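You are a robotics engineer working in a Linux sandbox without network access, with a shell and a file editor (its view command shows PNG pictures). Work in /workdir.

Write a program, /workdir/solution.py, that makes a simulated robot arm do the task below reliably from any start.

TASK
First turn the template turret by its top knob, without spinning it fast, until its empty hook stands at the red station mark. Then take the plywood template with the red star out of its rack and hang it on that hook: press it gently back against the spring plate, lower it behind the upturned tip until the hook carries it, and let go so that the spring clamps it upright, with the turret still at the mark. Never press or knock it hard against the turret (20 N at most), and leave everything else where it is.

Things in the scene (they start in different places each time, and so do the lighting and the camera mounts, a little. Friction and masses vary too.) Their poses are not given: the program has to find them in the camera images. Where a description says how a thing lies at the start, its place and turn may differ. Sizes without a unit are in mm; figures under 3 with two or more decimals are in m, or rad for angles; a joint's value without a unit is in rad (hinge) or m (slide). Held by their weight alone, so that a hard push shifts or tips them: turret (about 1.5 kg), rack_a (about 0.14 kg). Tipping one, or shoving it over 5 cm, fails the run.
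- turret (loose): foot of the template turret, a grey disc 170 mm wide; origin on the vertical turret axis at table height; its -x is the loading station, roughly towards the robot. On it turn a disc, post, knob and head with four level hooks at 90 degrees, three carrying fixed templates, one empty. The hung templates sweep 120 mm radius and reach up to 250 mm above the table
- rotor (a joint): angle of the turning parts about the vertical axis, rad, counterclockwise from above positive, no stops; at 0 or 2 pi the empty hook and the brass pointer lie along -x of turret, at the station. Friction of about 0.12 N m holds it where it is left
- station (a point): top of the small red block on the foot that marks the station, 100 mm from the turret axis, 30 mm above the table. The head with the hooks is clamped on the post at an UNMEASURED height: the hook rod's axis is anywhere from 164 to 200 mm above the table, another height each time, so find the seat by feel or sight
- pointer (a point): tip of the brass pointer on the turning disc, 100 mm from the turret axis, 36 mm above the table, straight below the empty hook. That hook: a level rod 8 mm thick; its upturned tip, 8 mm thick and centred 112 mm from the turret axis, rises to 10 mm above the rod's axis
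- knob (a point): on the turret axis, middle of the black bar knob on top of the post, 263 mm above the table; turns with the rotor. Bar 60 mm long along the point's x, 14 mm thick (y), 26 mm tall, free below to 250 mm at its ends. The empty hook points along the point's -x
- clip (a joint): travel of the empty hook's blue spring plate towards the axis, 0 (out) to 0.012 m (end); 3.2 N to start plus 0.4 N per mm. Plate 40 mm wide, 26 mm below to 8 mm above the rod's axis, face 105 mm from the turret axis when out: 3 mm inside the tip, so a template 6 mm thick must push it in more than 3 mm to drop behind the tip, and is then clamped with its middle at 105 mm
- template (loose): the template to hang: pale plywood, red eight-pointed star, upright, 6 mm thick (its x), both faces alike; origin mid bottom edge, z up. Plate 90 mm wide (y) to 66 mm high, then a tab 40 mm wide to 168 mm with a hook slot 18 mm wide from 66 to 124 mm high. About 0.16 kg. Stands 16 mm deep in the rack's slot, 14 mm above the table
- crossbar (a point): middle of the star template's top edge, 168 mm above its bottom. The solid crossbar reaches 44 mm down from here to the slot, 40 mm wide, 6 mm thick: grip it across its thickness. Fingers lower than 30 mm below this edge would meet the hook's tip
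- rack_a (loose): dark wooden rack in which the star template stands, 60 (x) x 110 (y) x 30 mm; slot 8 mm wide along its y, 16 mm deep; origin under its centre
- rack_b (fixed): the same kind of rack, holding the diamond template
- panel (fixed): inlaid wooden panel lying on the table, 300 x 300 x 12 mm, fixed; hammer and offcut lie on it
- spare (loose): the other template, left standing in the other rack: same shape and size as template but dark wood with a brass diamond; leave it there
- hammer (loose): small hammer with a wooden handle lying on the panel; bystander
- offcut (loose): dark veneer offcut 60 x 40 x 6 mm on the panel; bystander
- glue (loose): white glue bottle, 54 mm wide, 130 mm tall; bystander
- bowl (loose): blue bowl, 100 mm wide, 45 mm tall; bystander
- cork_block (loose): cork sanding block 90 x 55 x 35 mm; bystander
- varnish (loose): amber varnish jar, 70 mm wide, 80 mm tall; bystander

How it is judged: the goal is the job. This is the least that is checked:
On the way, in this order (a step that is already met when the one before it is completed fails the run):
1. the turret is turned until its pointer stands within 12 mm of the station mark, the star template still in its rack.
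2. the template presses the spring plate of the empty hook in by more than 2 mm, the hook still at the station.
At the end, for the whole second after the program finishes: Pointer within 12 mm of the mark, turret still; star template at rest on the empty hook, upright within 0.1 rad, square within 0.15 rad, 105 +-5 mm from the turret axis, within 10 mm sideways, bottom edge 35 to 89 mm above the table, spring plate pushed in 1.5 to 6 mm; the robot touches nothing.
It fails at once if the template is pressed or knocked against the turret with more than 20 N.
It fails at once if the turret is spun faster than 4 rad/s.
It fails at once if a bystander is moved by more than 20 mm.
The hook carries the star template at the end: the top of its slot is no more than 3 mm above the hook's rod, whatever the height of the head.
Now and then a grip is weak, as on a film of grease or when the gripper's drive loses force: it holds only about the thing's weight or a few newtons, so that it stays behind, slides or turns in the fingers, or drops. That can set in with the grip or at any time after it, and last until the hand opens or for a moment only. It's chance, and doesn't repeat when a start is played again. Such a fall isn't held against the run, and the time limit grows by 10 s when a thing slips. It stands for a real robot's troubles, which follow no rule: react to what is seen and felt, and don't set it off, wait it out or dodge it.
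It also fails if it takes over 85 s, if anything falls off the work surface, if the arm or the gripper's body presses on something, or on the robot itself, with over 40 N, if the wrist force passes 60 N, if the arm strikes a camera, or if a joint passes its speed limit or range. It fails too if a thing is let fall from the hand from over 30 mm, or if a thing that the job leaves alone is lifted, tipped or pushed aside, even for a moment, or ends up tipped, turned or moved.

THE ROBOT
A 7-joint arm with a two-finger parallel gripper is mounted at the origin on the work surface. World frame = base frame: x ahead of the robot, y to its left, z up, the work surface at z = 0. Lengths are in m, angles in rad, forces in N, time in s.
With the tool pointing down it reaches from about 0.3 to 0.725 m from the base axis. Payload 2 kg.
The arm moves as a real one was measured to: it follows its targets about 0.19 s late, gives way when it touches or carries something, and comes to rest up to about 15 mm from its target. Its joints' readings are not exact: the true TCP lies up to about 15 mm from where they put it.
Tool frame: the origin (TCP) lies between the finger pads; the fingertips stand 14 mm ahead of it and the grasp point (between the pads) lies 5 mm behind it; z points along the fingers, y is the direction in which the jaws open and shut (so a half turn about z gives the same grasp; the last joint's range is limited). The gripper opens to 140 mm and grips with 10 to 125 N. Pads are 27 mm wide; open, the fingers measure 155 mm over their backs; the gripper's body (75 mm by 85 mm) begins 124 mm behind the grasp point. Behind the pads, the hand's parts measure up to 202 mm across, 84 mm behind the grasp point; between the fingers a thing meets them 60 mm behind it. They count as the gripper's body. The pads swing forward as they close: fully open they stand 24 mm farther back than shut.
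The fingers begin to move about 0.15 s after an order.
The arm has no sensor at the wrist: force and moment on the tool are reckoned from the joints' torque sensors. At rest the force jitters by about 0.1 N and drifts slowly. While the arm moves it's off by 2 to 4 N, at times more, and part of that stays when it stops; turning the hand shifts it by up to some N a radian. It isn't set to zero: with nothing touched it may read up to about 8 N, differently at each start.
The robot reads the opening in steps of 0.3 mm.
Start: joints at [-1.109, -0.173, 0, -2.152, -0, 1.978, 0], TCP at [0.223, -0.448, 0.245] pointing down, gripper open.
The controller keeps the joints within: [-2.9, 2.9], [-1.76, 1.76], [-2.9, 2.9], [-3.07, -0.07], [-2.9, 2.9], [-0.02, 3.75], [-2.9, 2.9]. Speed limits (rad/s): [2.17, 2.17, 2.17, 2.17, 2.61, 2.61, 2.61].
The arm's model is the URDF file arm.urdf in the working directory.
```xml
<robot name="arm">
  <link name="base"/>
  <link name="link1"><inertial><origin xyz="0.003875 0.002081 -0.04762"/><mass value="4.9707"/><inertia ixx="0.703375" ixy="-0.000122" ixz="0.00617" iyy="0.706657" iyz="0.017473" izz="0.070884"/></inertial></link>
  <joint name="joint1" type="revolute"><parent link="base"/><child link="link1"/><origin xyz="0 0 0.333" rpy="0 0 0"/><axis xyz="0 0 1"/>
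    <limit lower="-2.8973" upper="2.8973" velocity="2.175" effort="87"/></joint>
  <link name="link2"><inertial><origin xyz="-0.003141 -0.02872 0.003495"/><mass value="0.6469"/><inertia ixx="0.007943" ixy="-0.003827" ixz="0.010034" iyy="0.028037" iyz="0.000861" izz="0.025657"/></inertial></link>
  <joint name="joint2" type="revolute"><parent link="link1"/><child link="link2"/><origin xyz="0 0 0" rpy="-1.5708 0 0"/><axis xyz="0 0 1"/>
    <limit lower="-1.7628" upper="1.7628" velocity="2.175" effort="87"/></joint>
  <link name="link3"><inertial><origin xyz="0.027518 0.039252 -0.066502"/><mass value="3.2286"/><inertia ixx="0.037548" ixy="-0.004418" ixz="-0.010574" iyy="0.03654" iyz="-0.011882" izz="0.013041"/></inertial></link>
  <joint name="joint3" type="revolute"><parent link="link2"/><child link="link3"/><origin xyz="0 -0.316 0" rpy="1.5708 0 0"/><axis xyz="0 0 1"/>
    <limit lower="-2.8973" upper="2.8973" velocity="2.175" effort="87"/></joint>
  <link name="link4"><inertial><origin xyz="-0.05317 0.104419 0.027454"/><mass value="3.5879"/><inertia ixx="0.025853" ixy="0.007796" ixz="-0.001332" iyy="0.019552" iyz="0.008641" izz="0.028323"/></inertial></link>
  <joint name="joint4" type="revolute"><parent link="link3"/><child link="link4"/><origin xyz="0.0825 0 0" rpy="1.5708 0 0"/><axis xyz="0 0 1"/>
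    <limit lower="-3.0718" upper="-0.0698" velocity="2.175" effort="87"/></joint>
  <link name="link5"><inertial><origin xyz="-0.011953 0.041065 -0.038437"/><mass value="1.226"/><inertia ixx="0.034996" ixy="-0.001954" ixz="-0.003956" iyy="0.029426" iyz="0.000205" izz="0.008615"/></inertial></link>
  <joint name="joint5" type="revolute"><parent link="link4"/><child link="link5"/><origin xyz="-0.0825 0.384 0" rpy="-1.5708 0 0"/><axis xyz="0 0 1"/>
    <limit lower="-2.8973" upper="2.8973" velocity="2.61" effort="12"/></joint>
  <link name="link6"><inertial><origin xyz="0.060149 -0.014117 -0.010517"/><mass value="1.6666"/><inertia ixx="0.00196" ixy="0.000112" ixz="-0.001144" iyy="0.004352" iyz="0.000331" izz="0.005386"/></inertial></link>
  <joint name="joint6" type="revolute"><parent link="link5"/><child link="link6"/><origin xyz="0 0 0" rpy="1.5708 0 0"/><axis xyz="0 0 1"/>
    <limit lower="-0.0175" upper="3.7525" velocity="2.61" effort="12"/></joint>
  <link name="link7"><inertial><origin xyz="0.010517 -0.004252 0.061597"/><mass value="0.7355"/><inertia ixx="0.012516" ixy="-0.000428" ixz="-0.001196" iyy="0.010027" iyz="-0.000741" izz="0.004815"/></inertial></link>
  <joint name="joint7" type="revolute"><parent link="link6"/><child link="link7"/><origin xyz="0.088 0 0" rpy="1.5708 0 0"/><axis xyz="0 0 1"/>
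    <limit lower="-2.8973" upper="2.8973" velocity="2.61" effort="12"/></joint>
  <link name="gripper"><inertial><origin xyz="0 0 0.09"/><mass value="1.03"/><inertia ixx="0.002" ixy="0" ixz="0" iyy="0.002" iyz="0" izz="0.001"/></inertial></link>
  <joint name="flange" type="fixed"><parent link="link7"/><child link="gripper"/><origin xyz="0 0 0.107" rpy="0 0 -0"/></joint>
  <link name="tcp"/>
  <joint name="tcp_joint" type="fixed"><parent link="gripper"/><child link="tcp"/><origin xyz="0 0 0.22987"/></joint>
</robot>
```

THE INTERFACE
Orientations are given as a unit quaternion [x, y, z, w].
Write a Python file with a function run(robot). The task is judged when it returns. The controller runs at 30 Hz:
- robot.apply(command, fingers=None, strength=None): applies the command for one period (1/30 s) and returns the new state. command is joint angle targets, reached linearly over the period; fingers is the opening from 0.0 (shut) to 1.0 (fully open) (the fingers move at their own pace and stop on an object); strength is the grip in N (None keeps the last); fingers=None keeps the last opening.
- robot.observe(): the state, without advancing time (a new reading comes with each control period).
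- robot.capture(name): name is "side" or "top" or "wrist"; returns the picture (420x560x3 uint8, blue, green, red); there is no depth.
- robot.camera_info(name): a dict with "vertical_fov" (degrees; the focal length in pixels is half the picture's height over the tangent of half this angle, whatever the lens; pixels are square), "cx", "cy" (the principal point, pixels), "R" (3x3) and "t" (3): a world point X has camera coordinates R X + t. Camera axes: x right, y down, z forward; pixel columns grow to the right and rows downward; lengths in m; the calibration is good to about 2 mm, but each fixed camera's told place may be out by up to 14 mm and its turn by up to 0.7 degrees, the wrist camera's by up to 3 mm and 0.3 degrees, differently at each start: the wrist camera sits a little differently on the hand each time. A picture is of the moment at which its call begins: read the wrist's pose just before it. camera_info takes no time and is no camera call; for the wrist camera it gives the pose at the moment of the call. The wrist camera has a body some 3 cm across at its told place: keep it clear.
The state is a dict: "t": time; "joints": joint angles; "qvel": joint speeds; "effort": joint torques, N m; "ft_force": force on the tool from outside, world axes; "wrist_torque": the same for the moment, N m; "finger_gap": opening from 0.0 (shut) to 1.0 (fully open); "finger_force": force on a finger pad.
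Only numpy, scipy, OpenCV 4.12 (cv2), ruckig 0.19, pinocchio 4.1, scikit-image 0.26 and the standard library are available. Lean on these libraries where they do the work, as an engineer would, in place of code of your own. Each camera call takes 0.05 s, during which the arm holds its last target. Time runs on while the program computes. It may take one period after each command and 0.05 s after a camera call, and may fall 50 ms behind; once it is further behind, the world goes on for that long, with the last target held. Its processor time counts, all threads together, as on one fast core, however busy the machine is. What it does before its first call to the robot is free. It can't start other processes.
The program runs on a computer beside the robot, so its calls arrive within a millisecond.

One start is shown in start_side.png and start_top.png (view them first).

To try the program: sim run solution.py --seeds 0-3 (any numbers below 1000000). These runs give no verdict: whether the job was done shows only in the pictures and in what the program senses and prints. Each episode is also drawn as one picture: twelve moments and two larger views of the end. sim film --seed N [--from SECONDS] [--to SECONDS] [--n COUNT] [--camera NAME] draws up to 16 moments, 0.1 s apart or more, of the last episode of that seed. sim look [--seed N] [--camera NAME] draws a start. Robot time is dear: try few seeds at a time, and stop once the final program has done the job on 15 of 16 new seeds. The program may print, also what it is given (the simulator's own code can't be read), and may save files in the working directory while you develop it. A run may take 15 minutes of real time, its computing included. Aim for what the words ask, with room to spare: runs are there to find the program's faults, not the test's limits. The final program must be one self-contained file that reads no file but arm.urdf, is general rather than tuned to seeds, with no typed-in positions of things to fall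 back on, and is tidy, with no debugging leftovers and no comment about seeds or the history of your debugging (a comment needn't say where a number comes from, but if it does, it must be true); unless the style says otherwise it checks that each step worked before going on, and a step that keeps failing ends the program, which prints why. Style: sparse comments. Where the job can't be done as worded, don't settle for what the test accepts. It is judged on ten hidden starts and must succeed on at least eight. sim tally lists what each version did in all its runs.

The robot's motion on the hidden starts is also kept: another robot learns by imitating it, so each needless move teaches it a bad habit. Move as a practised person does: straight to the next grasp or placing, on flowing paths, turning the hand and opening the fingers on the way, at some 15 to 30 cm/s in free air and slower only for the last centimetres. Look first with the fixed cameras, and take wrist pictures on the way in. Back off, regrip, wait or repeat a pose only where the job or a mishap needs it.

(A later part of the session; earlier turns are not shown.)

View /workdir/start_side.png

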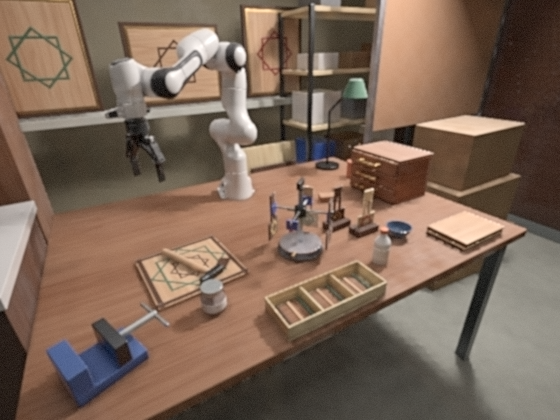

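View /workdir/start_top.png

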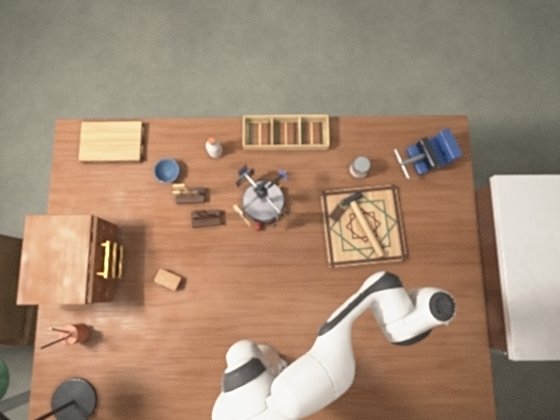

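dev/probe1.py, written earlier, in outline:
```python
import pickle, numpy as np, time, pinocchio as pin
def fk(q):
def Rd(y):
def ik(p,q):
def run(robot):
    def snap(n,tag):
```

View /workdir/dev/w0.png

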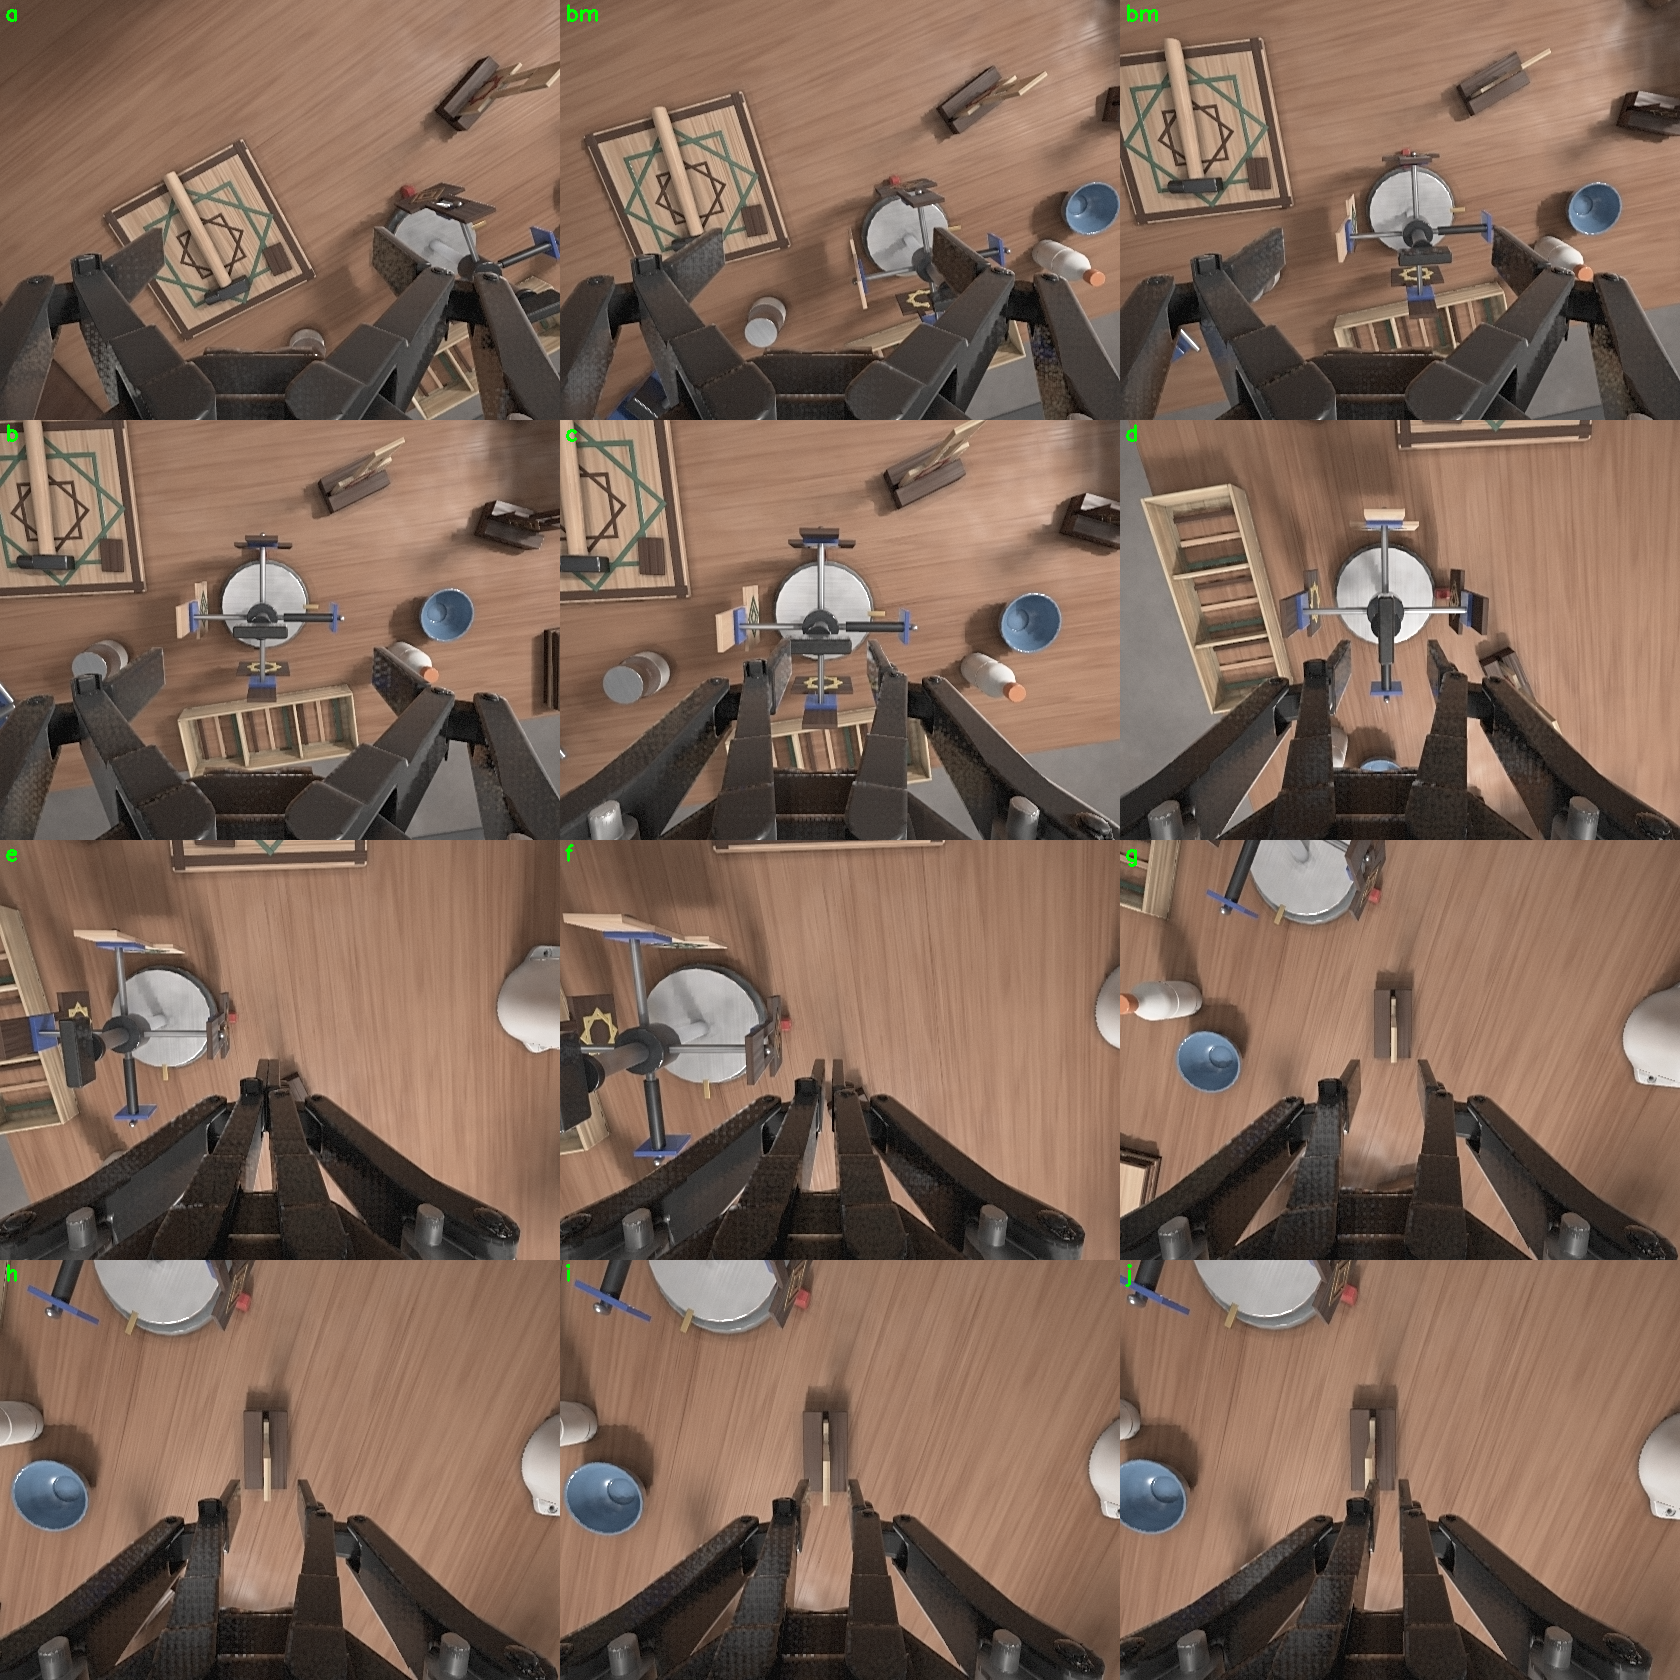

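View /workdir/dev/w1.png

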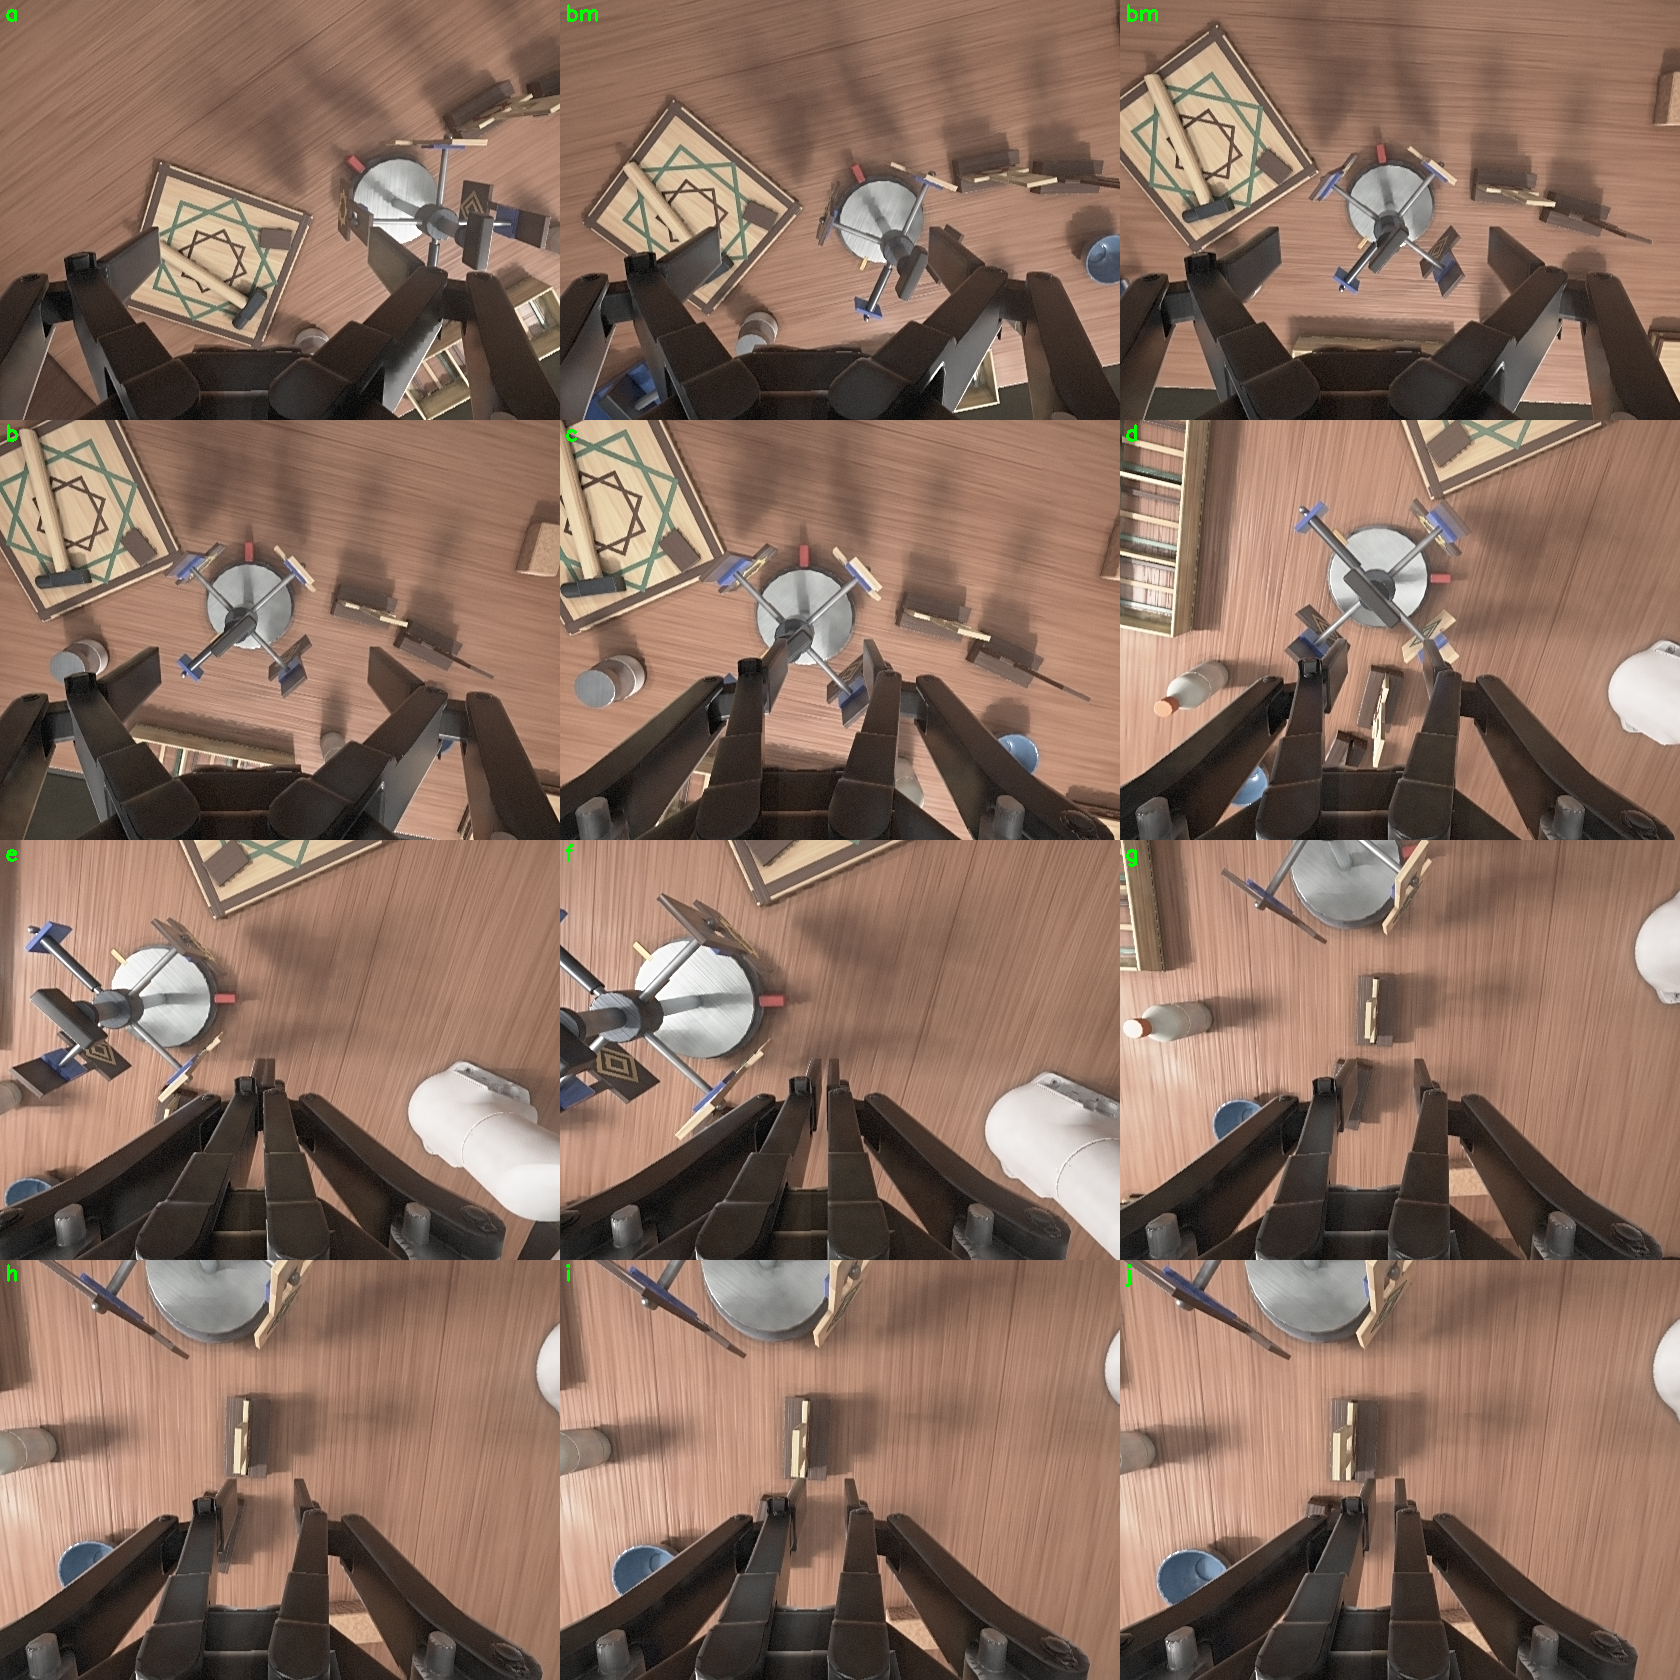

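```bash
cd /workdir; cat > dev/id.py <<'E'
import pickle,glob,numpy as np,cv2,sys
sys.path.insert(0,'dev'); from probe1 import *
np.set_printoptions(precision=3,suppress=True,linewidth=200)
L=[pickle.load(open(p,'rb')) for p in sorted(glob.glob('dev/p1_*'))]
for log,_ in L:
    t=np.array([s['t'] for _,_,s in log]); q=np.array([s['joints'] for _,_,s in log]); v=np.array([s['qvel'] for _,_,s in log]); c=np.array([x for _,x,s in log]); e=np.array([s['effort'] for _,_,s in log])
    a=np.gradient(v,t,axis=0)
    g=np.array([pin.rnea(m,d,q[i],v[i],a[i]).copy() for i in range(len(t))]); g0=np.array([pin.computeGeneralizedGravity(m,d,x).copy() for x in q])
    for i in range(0,200,5): print('%.2f'%t[i],v[i],(e-g)[i],log[i][2]['ft_force'],log[i][2]['wrist_torque'])
    break
ims=[]
for k,tag,(x,y) in [(0,'c',(140,90)),(1,'d',(140,70)),(1,'f',(0,40)),(0,'f',(0,120)),(0,'g',(60,0)),(1,'e',(0,60))]:
    im=[p for p in L[k][1] if p['tag']==tag][0]['im']; ims.append(cv2.resize(im[y:y+210,x:x+240],None,fx=3,fy=3,interpolation=cv2.INTER_CUBIC))
cv2.imwrite('dev/a.png',np.vstack([np.hstack(ims[:2]),np.hstack(ims[2:4]),np.hstack(ims[4:])]))
E
python dev/id.py
```

View /workdir/dev/a.png

```text
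0.18 [ 0.     0.001 -0.     0.002  0.     0.    -0.   ] [-1.446 -1.32  -1.505  1.563 -0.399  0.344  0.022] [ 2.284  1.935 -3.107] [ 0.287 -0.245  0.064]
0.35 [-0.002  0.    -0.    -0.002 -0.001 -0.     0.001] [-1.052 -1.551 -1.306  1.753 -0.456  0.339 -0.015] [ 2.136  1.824 -3.059] [ 0.253 -0.213  0.051]
0.52 [ 0.127 -0.018  0.001 -0.001 -0.001 -0.004  0.001] [ 0.013 -3.487 -0.618  2.927 -0.126 -0.163 -0.208] [-0.024  0.175 -4.461] [0.016 0.159 0.034]
0.68 [ 0.402 -0.18   0.012  0.046 -0.001 -0.262 -0.003] [ 0.113 -4.163 -0.386  4.261  0.175  0.082 -0.261] [-1.379  0.329 -6.239] [0.019 0.394 0.055]
0.85 [ 0.642 -0.289  0.029  0.178 -0.    -0.453  0.001] [-0.259 -3.046 -0.807  3.283 -0.043 -0.12  -0.171] [ 0.225  0.539 -4.062] [0.087 0.078 0.049]
1.02 [ 0.728 -0.235  0.025  0.299 -0.001 -0.486  0.002] [ 0.032 -3.581 -0.374  4.142  0.303  0.176  0.081] [-0.164  1.697 -4.892] [0.156 0.269 0.087]
1.18 [ 0.611 -0.084  0.003  0.349 -0.    -0.387 -0.   ] [ 0.106 -3.495 -0.168  4.438  0.356  0.653  0.153] [-1.431  3.009 -4.06 ] [0.34  0.463 0.158]
1.35 [ 0.335  0.004 -0.001  0.244  0.001 -0.217  0.001] [ 1.201 -1.79   0.795  3.642  0.844  0.516  0.017] [-2.686  1.255 -2.999] [0.024 0.629 0.129]
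1.52 [ 0.067  0.001 -0.     0.071 -0.001 -0.064 -0.   ] [ 0.43  -1.728 -0.464  4.46   0.361  0.744 -0.085] [-2.199  2.795 -4.235] [0.275 0.601 0.177]
1.68 [-0.001  0.013 -0.009  0.002  0.001 -0.001 -0.003] [-0.301 -1.722 -1.358  4.628  0.079  0.814 -0.237] [-2.611  2.484 -4.894] [0.252 0.651 0.175]
1.90 [ 0.     0.009 -0.     0.001  0.001  0.001  0.001] [-0.589 -1.506 -1.703  4.299 -0.126  0.547 -0.218] [-1.728  2.817 -4.54 ] [0.328 0.471 0.159]
2.07 [ 0.018  0.014 -0.001  0.018 -0.002 -0.001 -0.006] [-0.041 -1.632 -1.455  4.574 -0.056  0.726 -0.253] [-2.194  2.71  -4.996] [0.322 0.552 0.173]
2.23 [ 0.225  0.084 -0.     0.106  0.001 -0.     0.001] [ 0.801 -1.735 -0.724  5.364  0.563  1.263  0.184] [-5.631  1.73  -5.618] [0.145 1.125 0.231]
2.40 [ 0.498  0.245 -0.     0.287  0.    -0.012  0.074] [ 1.246 -2.143 -0.111  5.864  1.015  1.339  0.7  ] [-6.335  0.551 -6.475] [-0.086  1.275  0.233]
2.57 [ 0.666  0.471 -0.001  0.553 -0.    -0.057  0.167] [ 0.932 -1.281 -0.062  4.471  0.758  0.654  0.535] [-4.344  0.11  -4.256] [-0.111  0.872  0.152]
2.78 [ 0.605  0.739  0.007  0.916  0.005 -0.178  0.098] [ 1.484 -1.439  1.013  5.536  0.881  1.688  0.713] [-5.761  1.174 -4.999] [-0.056  1.23   0.298]
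2.95 [ 0.361  0.689 -0.001  0.896 -0.    -0.252  0.   ] [ 0.662 -0.838 -0.02   3.963  0.538  1.006  0.555] [-5.001  0.706 -3.269] [-0.06   0.959  0.249]
3.17 [ 0.253  0.659  0.001  0.925  0.001 -0.289  0.001] [ 1.478 -2.785  0.908  4.412  0.833  1.279  0.435] [-4.258 -0.265 -4.726] [-0.394  0.873  0.225]
3.33 [ 0.104  0.45  -0.001  0.655  0.001 -0.241 -0.   ] [ 1.262 -1.273  0.488  4.194  0.505  1.692  0.34 ] [-6.764  0.166 -3.635] [-0.213  1.242  0.345]
3.50 [ 0.017  0.214 -0.001  0.327  0.001 -0.118  0.002] [ 0.544 -0.767 -0.294  4.194  0.255  2.241  0.402] [-8.852  0.946 -3.135] [-0.065  1.588  0.465]
3.67 [-0.001  0.061 -0.     0.115 -0.    -0.05  -0.   ] [ 0.173 -1.713 -0.468  4.96   0.231  2.358  0.337] [-9.066  0.732 -4.419] [-0.135  1.61   0.452]
3.83 [-0.     0.01   0.     0.035  0.    -0.02   0.   ] [ 0.255 -2.013 -0.429  5.078  0.297  2.14   0.35 ] [-8.631  0.541 -4.932] [-0.199  1.551  0.418]
4.00 [ 0.001  0.001  0.001  0.008 -0.    -0.005  0.   ] [ 0.11  -2.187 -0.568  5.125  0.273  2.242  0.338] [-8.829  0.804 -4.999] [-0.167  1.57   0.43 ]
4.17 [-0.001  0.002 -0.002  0.002  0.001 -0.    -0.   ] [ 0.06  -2.087 -0.615  5.197  0.149  2.227  0.305] [-8.74   0.973 -5.028] [-0.134  1.551  0.43 ]
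4.33 [ 0.001  0.003  0.001  0.002  0.001 -0.001 -0.001] [ 0.047 -2.188 -0.641  5.179  0.187  2.176  0.319] [-8.538  0.931 -5.07 ] [-0.144  1.538  0.422]
4.55 [ 0.001  0.002 -0.001 -0.001  0.001  0.001  0.001] [ 0.075 -2.198 -0.615  5.225  0.175  2.206  0.275] [-8.58   0.9   -5.033] [-0.157  1.543  0.422]
4.72 [-0.     0.015 -0.001 -0.001  0.001  0.001 -0.   ] [ 0.123 -1.789 -0.591  3.428  0.213  2.617  0.26 ] [-8.581  0.951 -4.589] [-0.119  1.52   0.416]
4.88 [-0.     0.     0.    -0.255 -0.     0.241  0.001] [ 0.464 -2.78  -0.355  1.971  0.209  3.028  0.281] [-8.236  0.55  -1.873] [-0.113  1.405  0.38 ]
5.05 [ 0.    -0.007  0.    -0.487 -0.     0.445 -0.   ] [ 0.453 -3.461 -0.235  2.061  0.193  2.606  0.245] [-6.506  0.229 -2.306] [-0.142  1.123  0.325]
5.22 [-0.001 -0.034  0.002 -0.383  0.     0.296  0.001] [ 1.281 -2.305  0.458  1.518  0.516  2.617  0.225] [-7.161 -1.13  -1.738] [-0.275  1.217  0.343]
5.38 [ 0.    -0.065  0.    -0.145 -0.     0.069 -0.001] [ 0.396 -3.477 -0.369  1.983  0.141  2.426  0.105] [-5.974  0.461 -2.981] [-0.098  0.999  0.301]
5.55 [-0.001 -0.072 -0.002 -0.046  0.001  0.     0.   ] [ 0.726 -4.624 -0.054  2.666  0.398  2.402  0.151] [-5.459 -0.125 -4.007] [-0.283  0.924  0.259]
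5.72 [-0.001 -0.031  0.    -0.026  0.     0.001  0.001] [ 1.044 -5.397  0.325  3.22   0.598  2.459  0.122] [-5.485 -0.652 -5.085] [-0.431  0.956  0.249]
5.88 [ 0.    -0.     0.    -0.011  0.001  0.007 -0.001] [ 0.853 -5.224  0.122  3.064  0.434  2.461  0.141] [-5.282 -0.331 -4.869] [-0.347  0.912  0.254]
6.10 [-0.001 -0.001 -0.    -0.003 -0.     0.002  0.001] [ 0.65  -4.915 -0.073  2.881  0.357  2.462  0.12 ] [-5.425  0.004 -4.681] [-0.3    0.938  0.259]
6.27 [ 0.001  0.001 -0.001  0.    -0.     0.    -0.088] [ 0.902 -5.168  0.094  3.073  0.435  2.541 -0.256] [-5.443 -0.137 -4.75 ] [-0.311  0.939  0.245]
6.43 [-0.001 -0.    -0.    -0.     0.001 -0.    -0.594] [ 0.708 -4.425  0.053  2.58   0.374  2.373 -0.231] [-5.474 -0.221 -4.032] [-0.304  0.915  0.239]
6.60 [-0.001  0.001  0.     0.001  0.001  0.001 -1.202] [ 1.568 -4.12   0.8    2.61   0.731  2.612 -0.112] [-6.675 -1.31  -3.605] [-0.481  1.092  0.311]
6.77 [ 0.     0.     0.    -0.     0.     0.001 -1.687] [ 2.126 -4.882  1.294  3.635  1.094  3.185  0.062] [-8.534 -2.083 -5.1  ] [-0.708  1.346  0.438]
6.93 [ 0.001  0.001  0.     0.    -0.001  0.    -1.882] [ 3.122 -3.935  2.135  2.925  1.527  2.953  0.154] [-8.681 -3.901 -3.563] [-0.964  1.304  0.514]
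```

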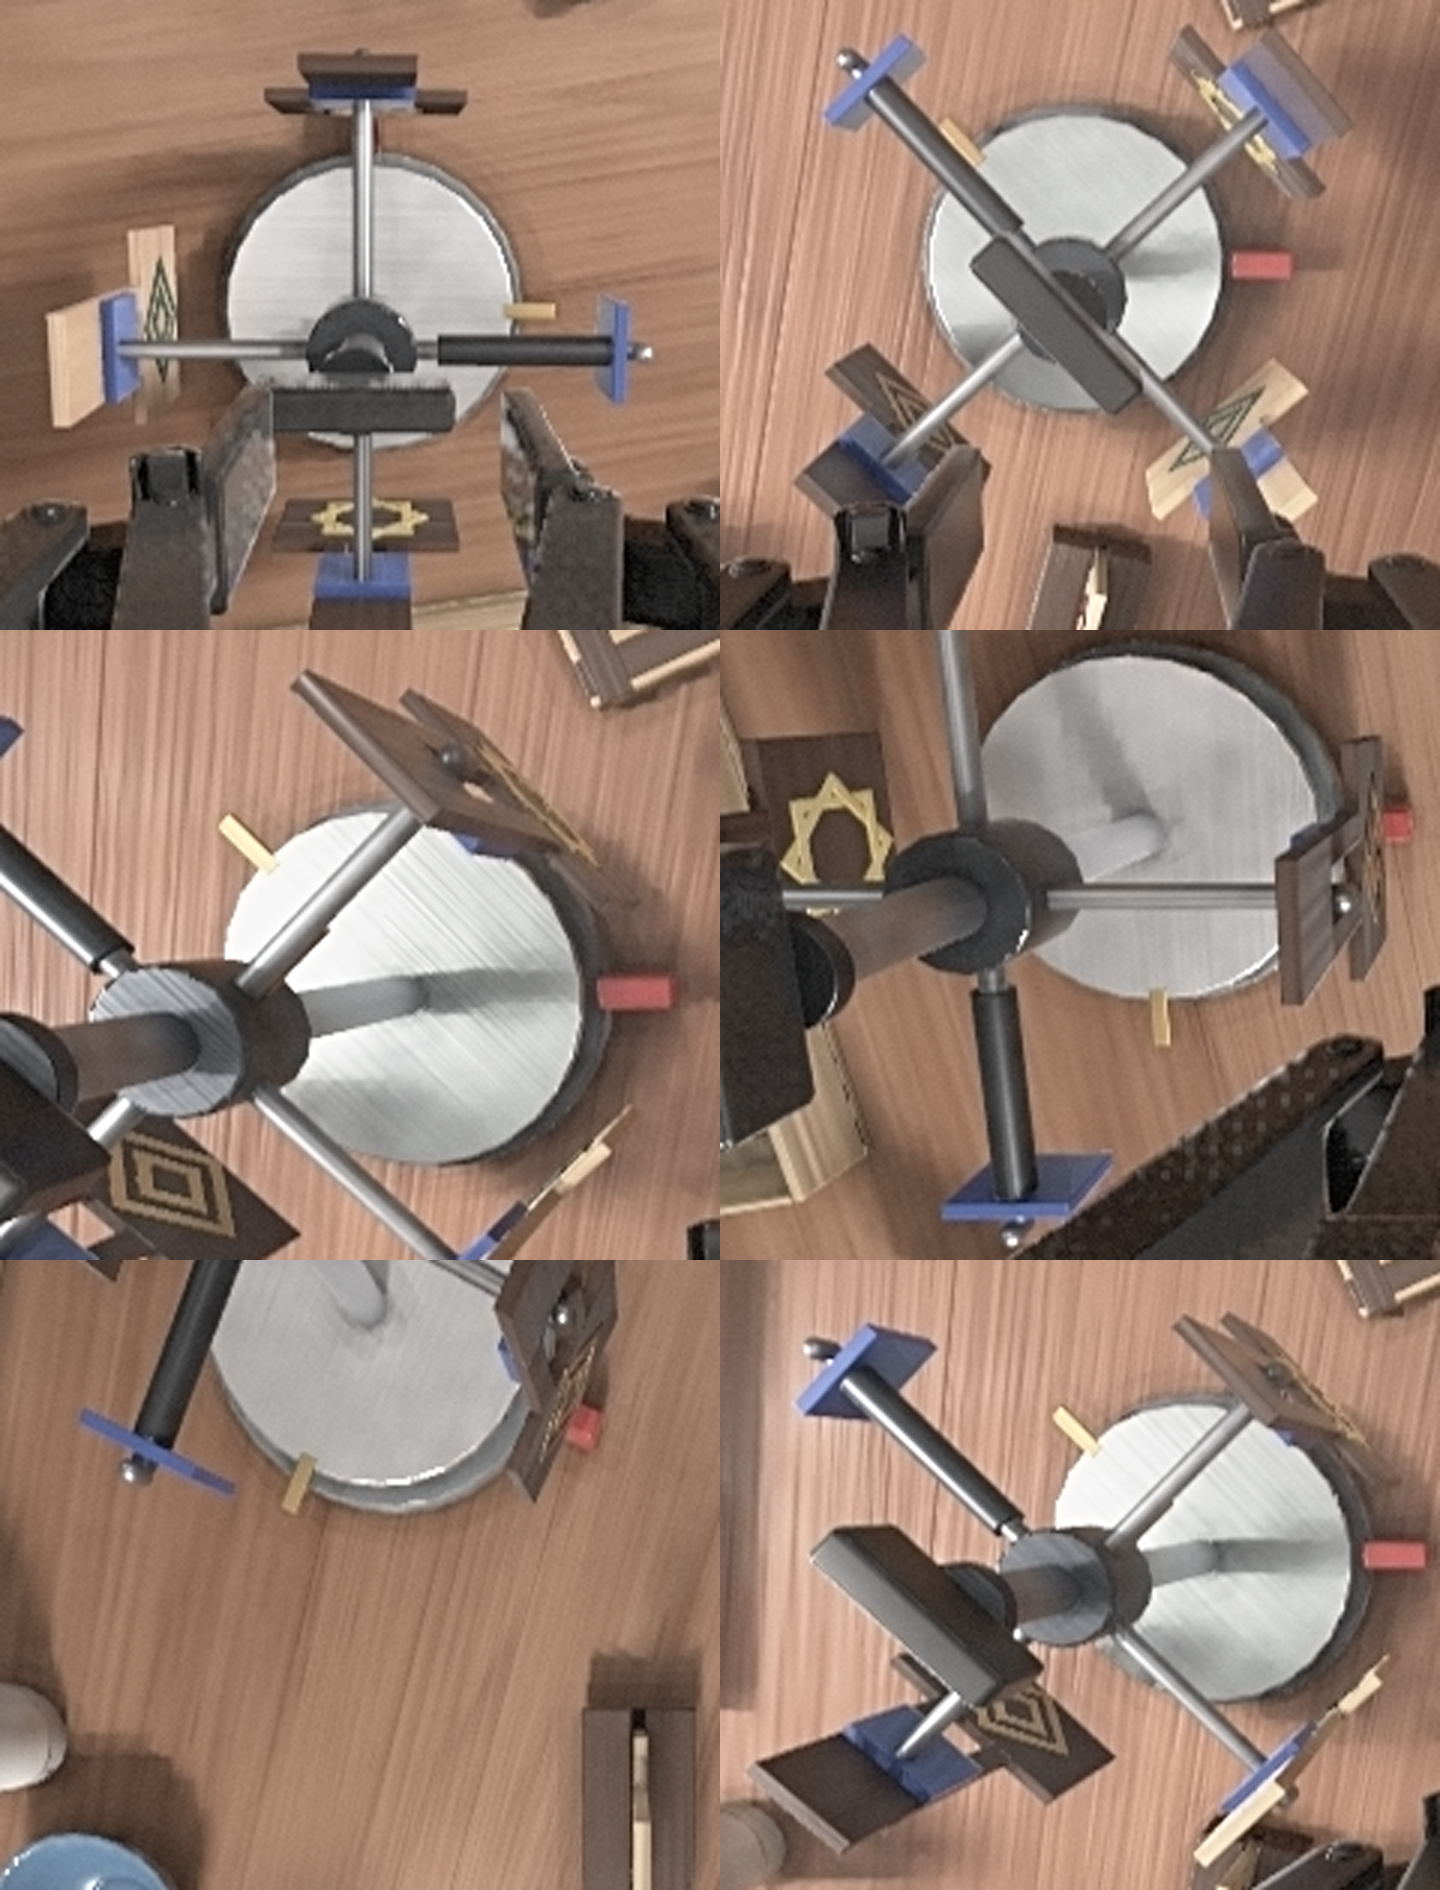

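```bash
cd /workdir; cat > dev/id2.py <<'E'
import pickle,glob,numpy as np,cv2,sys
sys.path.insert(0,'dev'); from probe1 import *
from scipy.optimize import least_squares
np.set_printoptions(precision=3,suppress=True,linewidth=200)
L=[pickle.load(open(p,'rb')) for p in sorted(glob.glob('dev/p1_*'))]
G=m.getFrameId('gripper')
R=[]
for log,_ in L:
    t=np.array([s['t'] for _,_,s in log]); q=np.array([s['joints'] for _,_,s in log]); v=np.array([s['qvel'] for _,_,s in log]); c=np.array([x for _,x,s in log])
    a=np.gradient(v,t,axis=0)
    for i in range(4,len(t)-2):
        if t[i+2]-t[i-4]>0.21: continue
        J=pin.computeFrameJacobian(m,d,q[i],G,pin.LOCAL_WORLD_ALIGNED).copy()
        R.append((c[i]-q[i],(c[i]-c[i-1])*30,v[i],a[i],J,pin.rnea(m,d,q[i],v[i],a[i]).copy()-pin.computeGeneralizedGravity(m,d,q[i])))
e,cv,v,a,J,tau=map(np.array,zip(*R))
A=np.einsum('nki,nkj->nij',J[:,:3],J[:,:3]);B=np.einsum('nki,nkj->nij',J[:,3:],J[:,3:])
mv=lambda M,x:np.einsum('nij,nj->ni',M,x)
def tq(x):
    ee=e-x[25]*cv
    return x[:7]*ee+x[14]*mv(A,ee)+x[15]*mv(B,ee)-x[7:14]*v-x[16]*mv(A,v)-x[17]*mv(B,v)-tau-x[26]*a
x0=np.r_[40,30,50,25,35,25,10,4,6,5,5,3,2,1,400,15,37,2,[.5]*7,0.0,0.1]
mk=np.abs(v)>0.02
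def res(x): return np.r_[(tq(x)-x[18:25]*np.sign(v))[mk],(x[:18]/x0[:18]-1)*1.0]
r=least_squares(res,x0,loss='soft_l1',f_scale=.2); print(r.x,np.std(r.fun),np.std(res(x0)))
for x in (r.x,x0):
  T=tq(x)
  for j in range(7):
    print(j,[ '%.2f'%np.median(T[(v[:,j]>lo)&(v[:,j]<hi),j]) if ((v[:,j]>lo)&(v[:,j]<hi)).any() else None for lo,hi in [(-3,-.4),(-.4,-.1),(-.1,-.02),(-.02,-.005),(.005,.02),(.02,.1),(.1,.4),(.4,3)]], np.percentile(T[np.abs(v[:,j])<.003,j],[1,99]))
E
python dev/id2.py
```

```text
[       1.515        3.999       13.287       -2.278       35.          -1.25        -3.859       -0.371        1.517        5.167       -1.063        3.          -0.329       -1.317       92.889
        0.832       28.454        0.292        0.502        0.233       -0.153        0.119 -2498855.746       -0.113       -0.074       -0.162       -0.142] 0.31345750640940145 2.549610342973421
0 [None, '-0.35', '-0.40', '-0.52', '0.18', '0.63', '0.53', '0.48'] [-0.247  0.687]
1 ['-0.43', '-0.06', '-0.35', '-0.72', '0.07', '0.16', '0.16', '-0.11'] [-1.586  0.603]
2 [None, None, '-0.06', '-0.11', '-0.12', '-0.29', None, None] [-0.476  0.693]
3 ['0.13', '-0.03', '-0.04', '-0.02', '0.16', '0.21', '0.38', '0.77'] [-0.622  0.832]
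4 [None, None, None, None, None, None, None, None] [-0.085  0.19 ]
5 ['0.27', '0.18', '0.14', '0.10', '-0.04', '-0.04', '-0.05', '-0.01'] [-0.333  0.348]
6 ['0.09', '0.08', '0.07', '0.05', '-0.07', '-0.10', '0.01', '0.01'] [-0.178  0.107]
0 [None, '-2.88', '-0.71', '-2.75', '1.15', '1.19', '4.89', '7.26'] [-0.3    2.516]
1 ['-6.38', '-4.69', '-2.32', '-2.22', '0.27', '0.86', '0.83', '1.77'] [-2.705  1.369]
2 [None, None, '-2.23', '-0.77', '4.06', '5.64', None, None] [-0.501  5.111]
3 ['-2.07', '-2.03', '-0.70', '-0.61', '1.57', '1.60', '2.81', '4.57'] [-2.005  2.843]
4 [None, None, None, None, None, None, None, None] [-0.47   1.127]
5 ['-1.14', '-0.79', '-0.66', '-0.65', '0.67', '0.69', '0.92', '1.11'] [-0.819  0.786]
6 ['-3.13', '-0.90', '-0.44', '-0.40', '0.43', '0.45', '-0.00', '1.53'] [-1.076  0.423]
```

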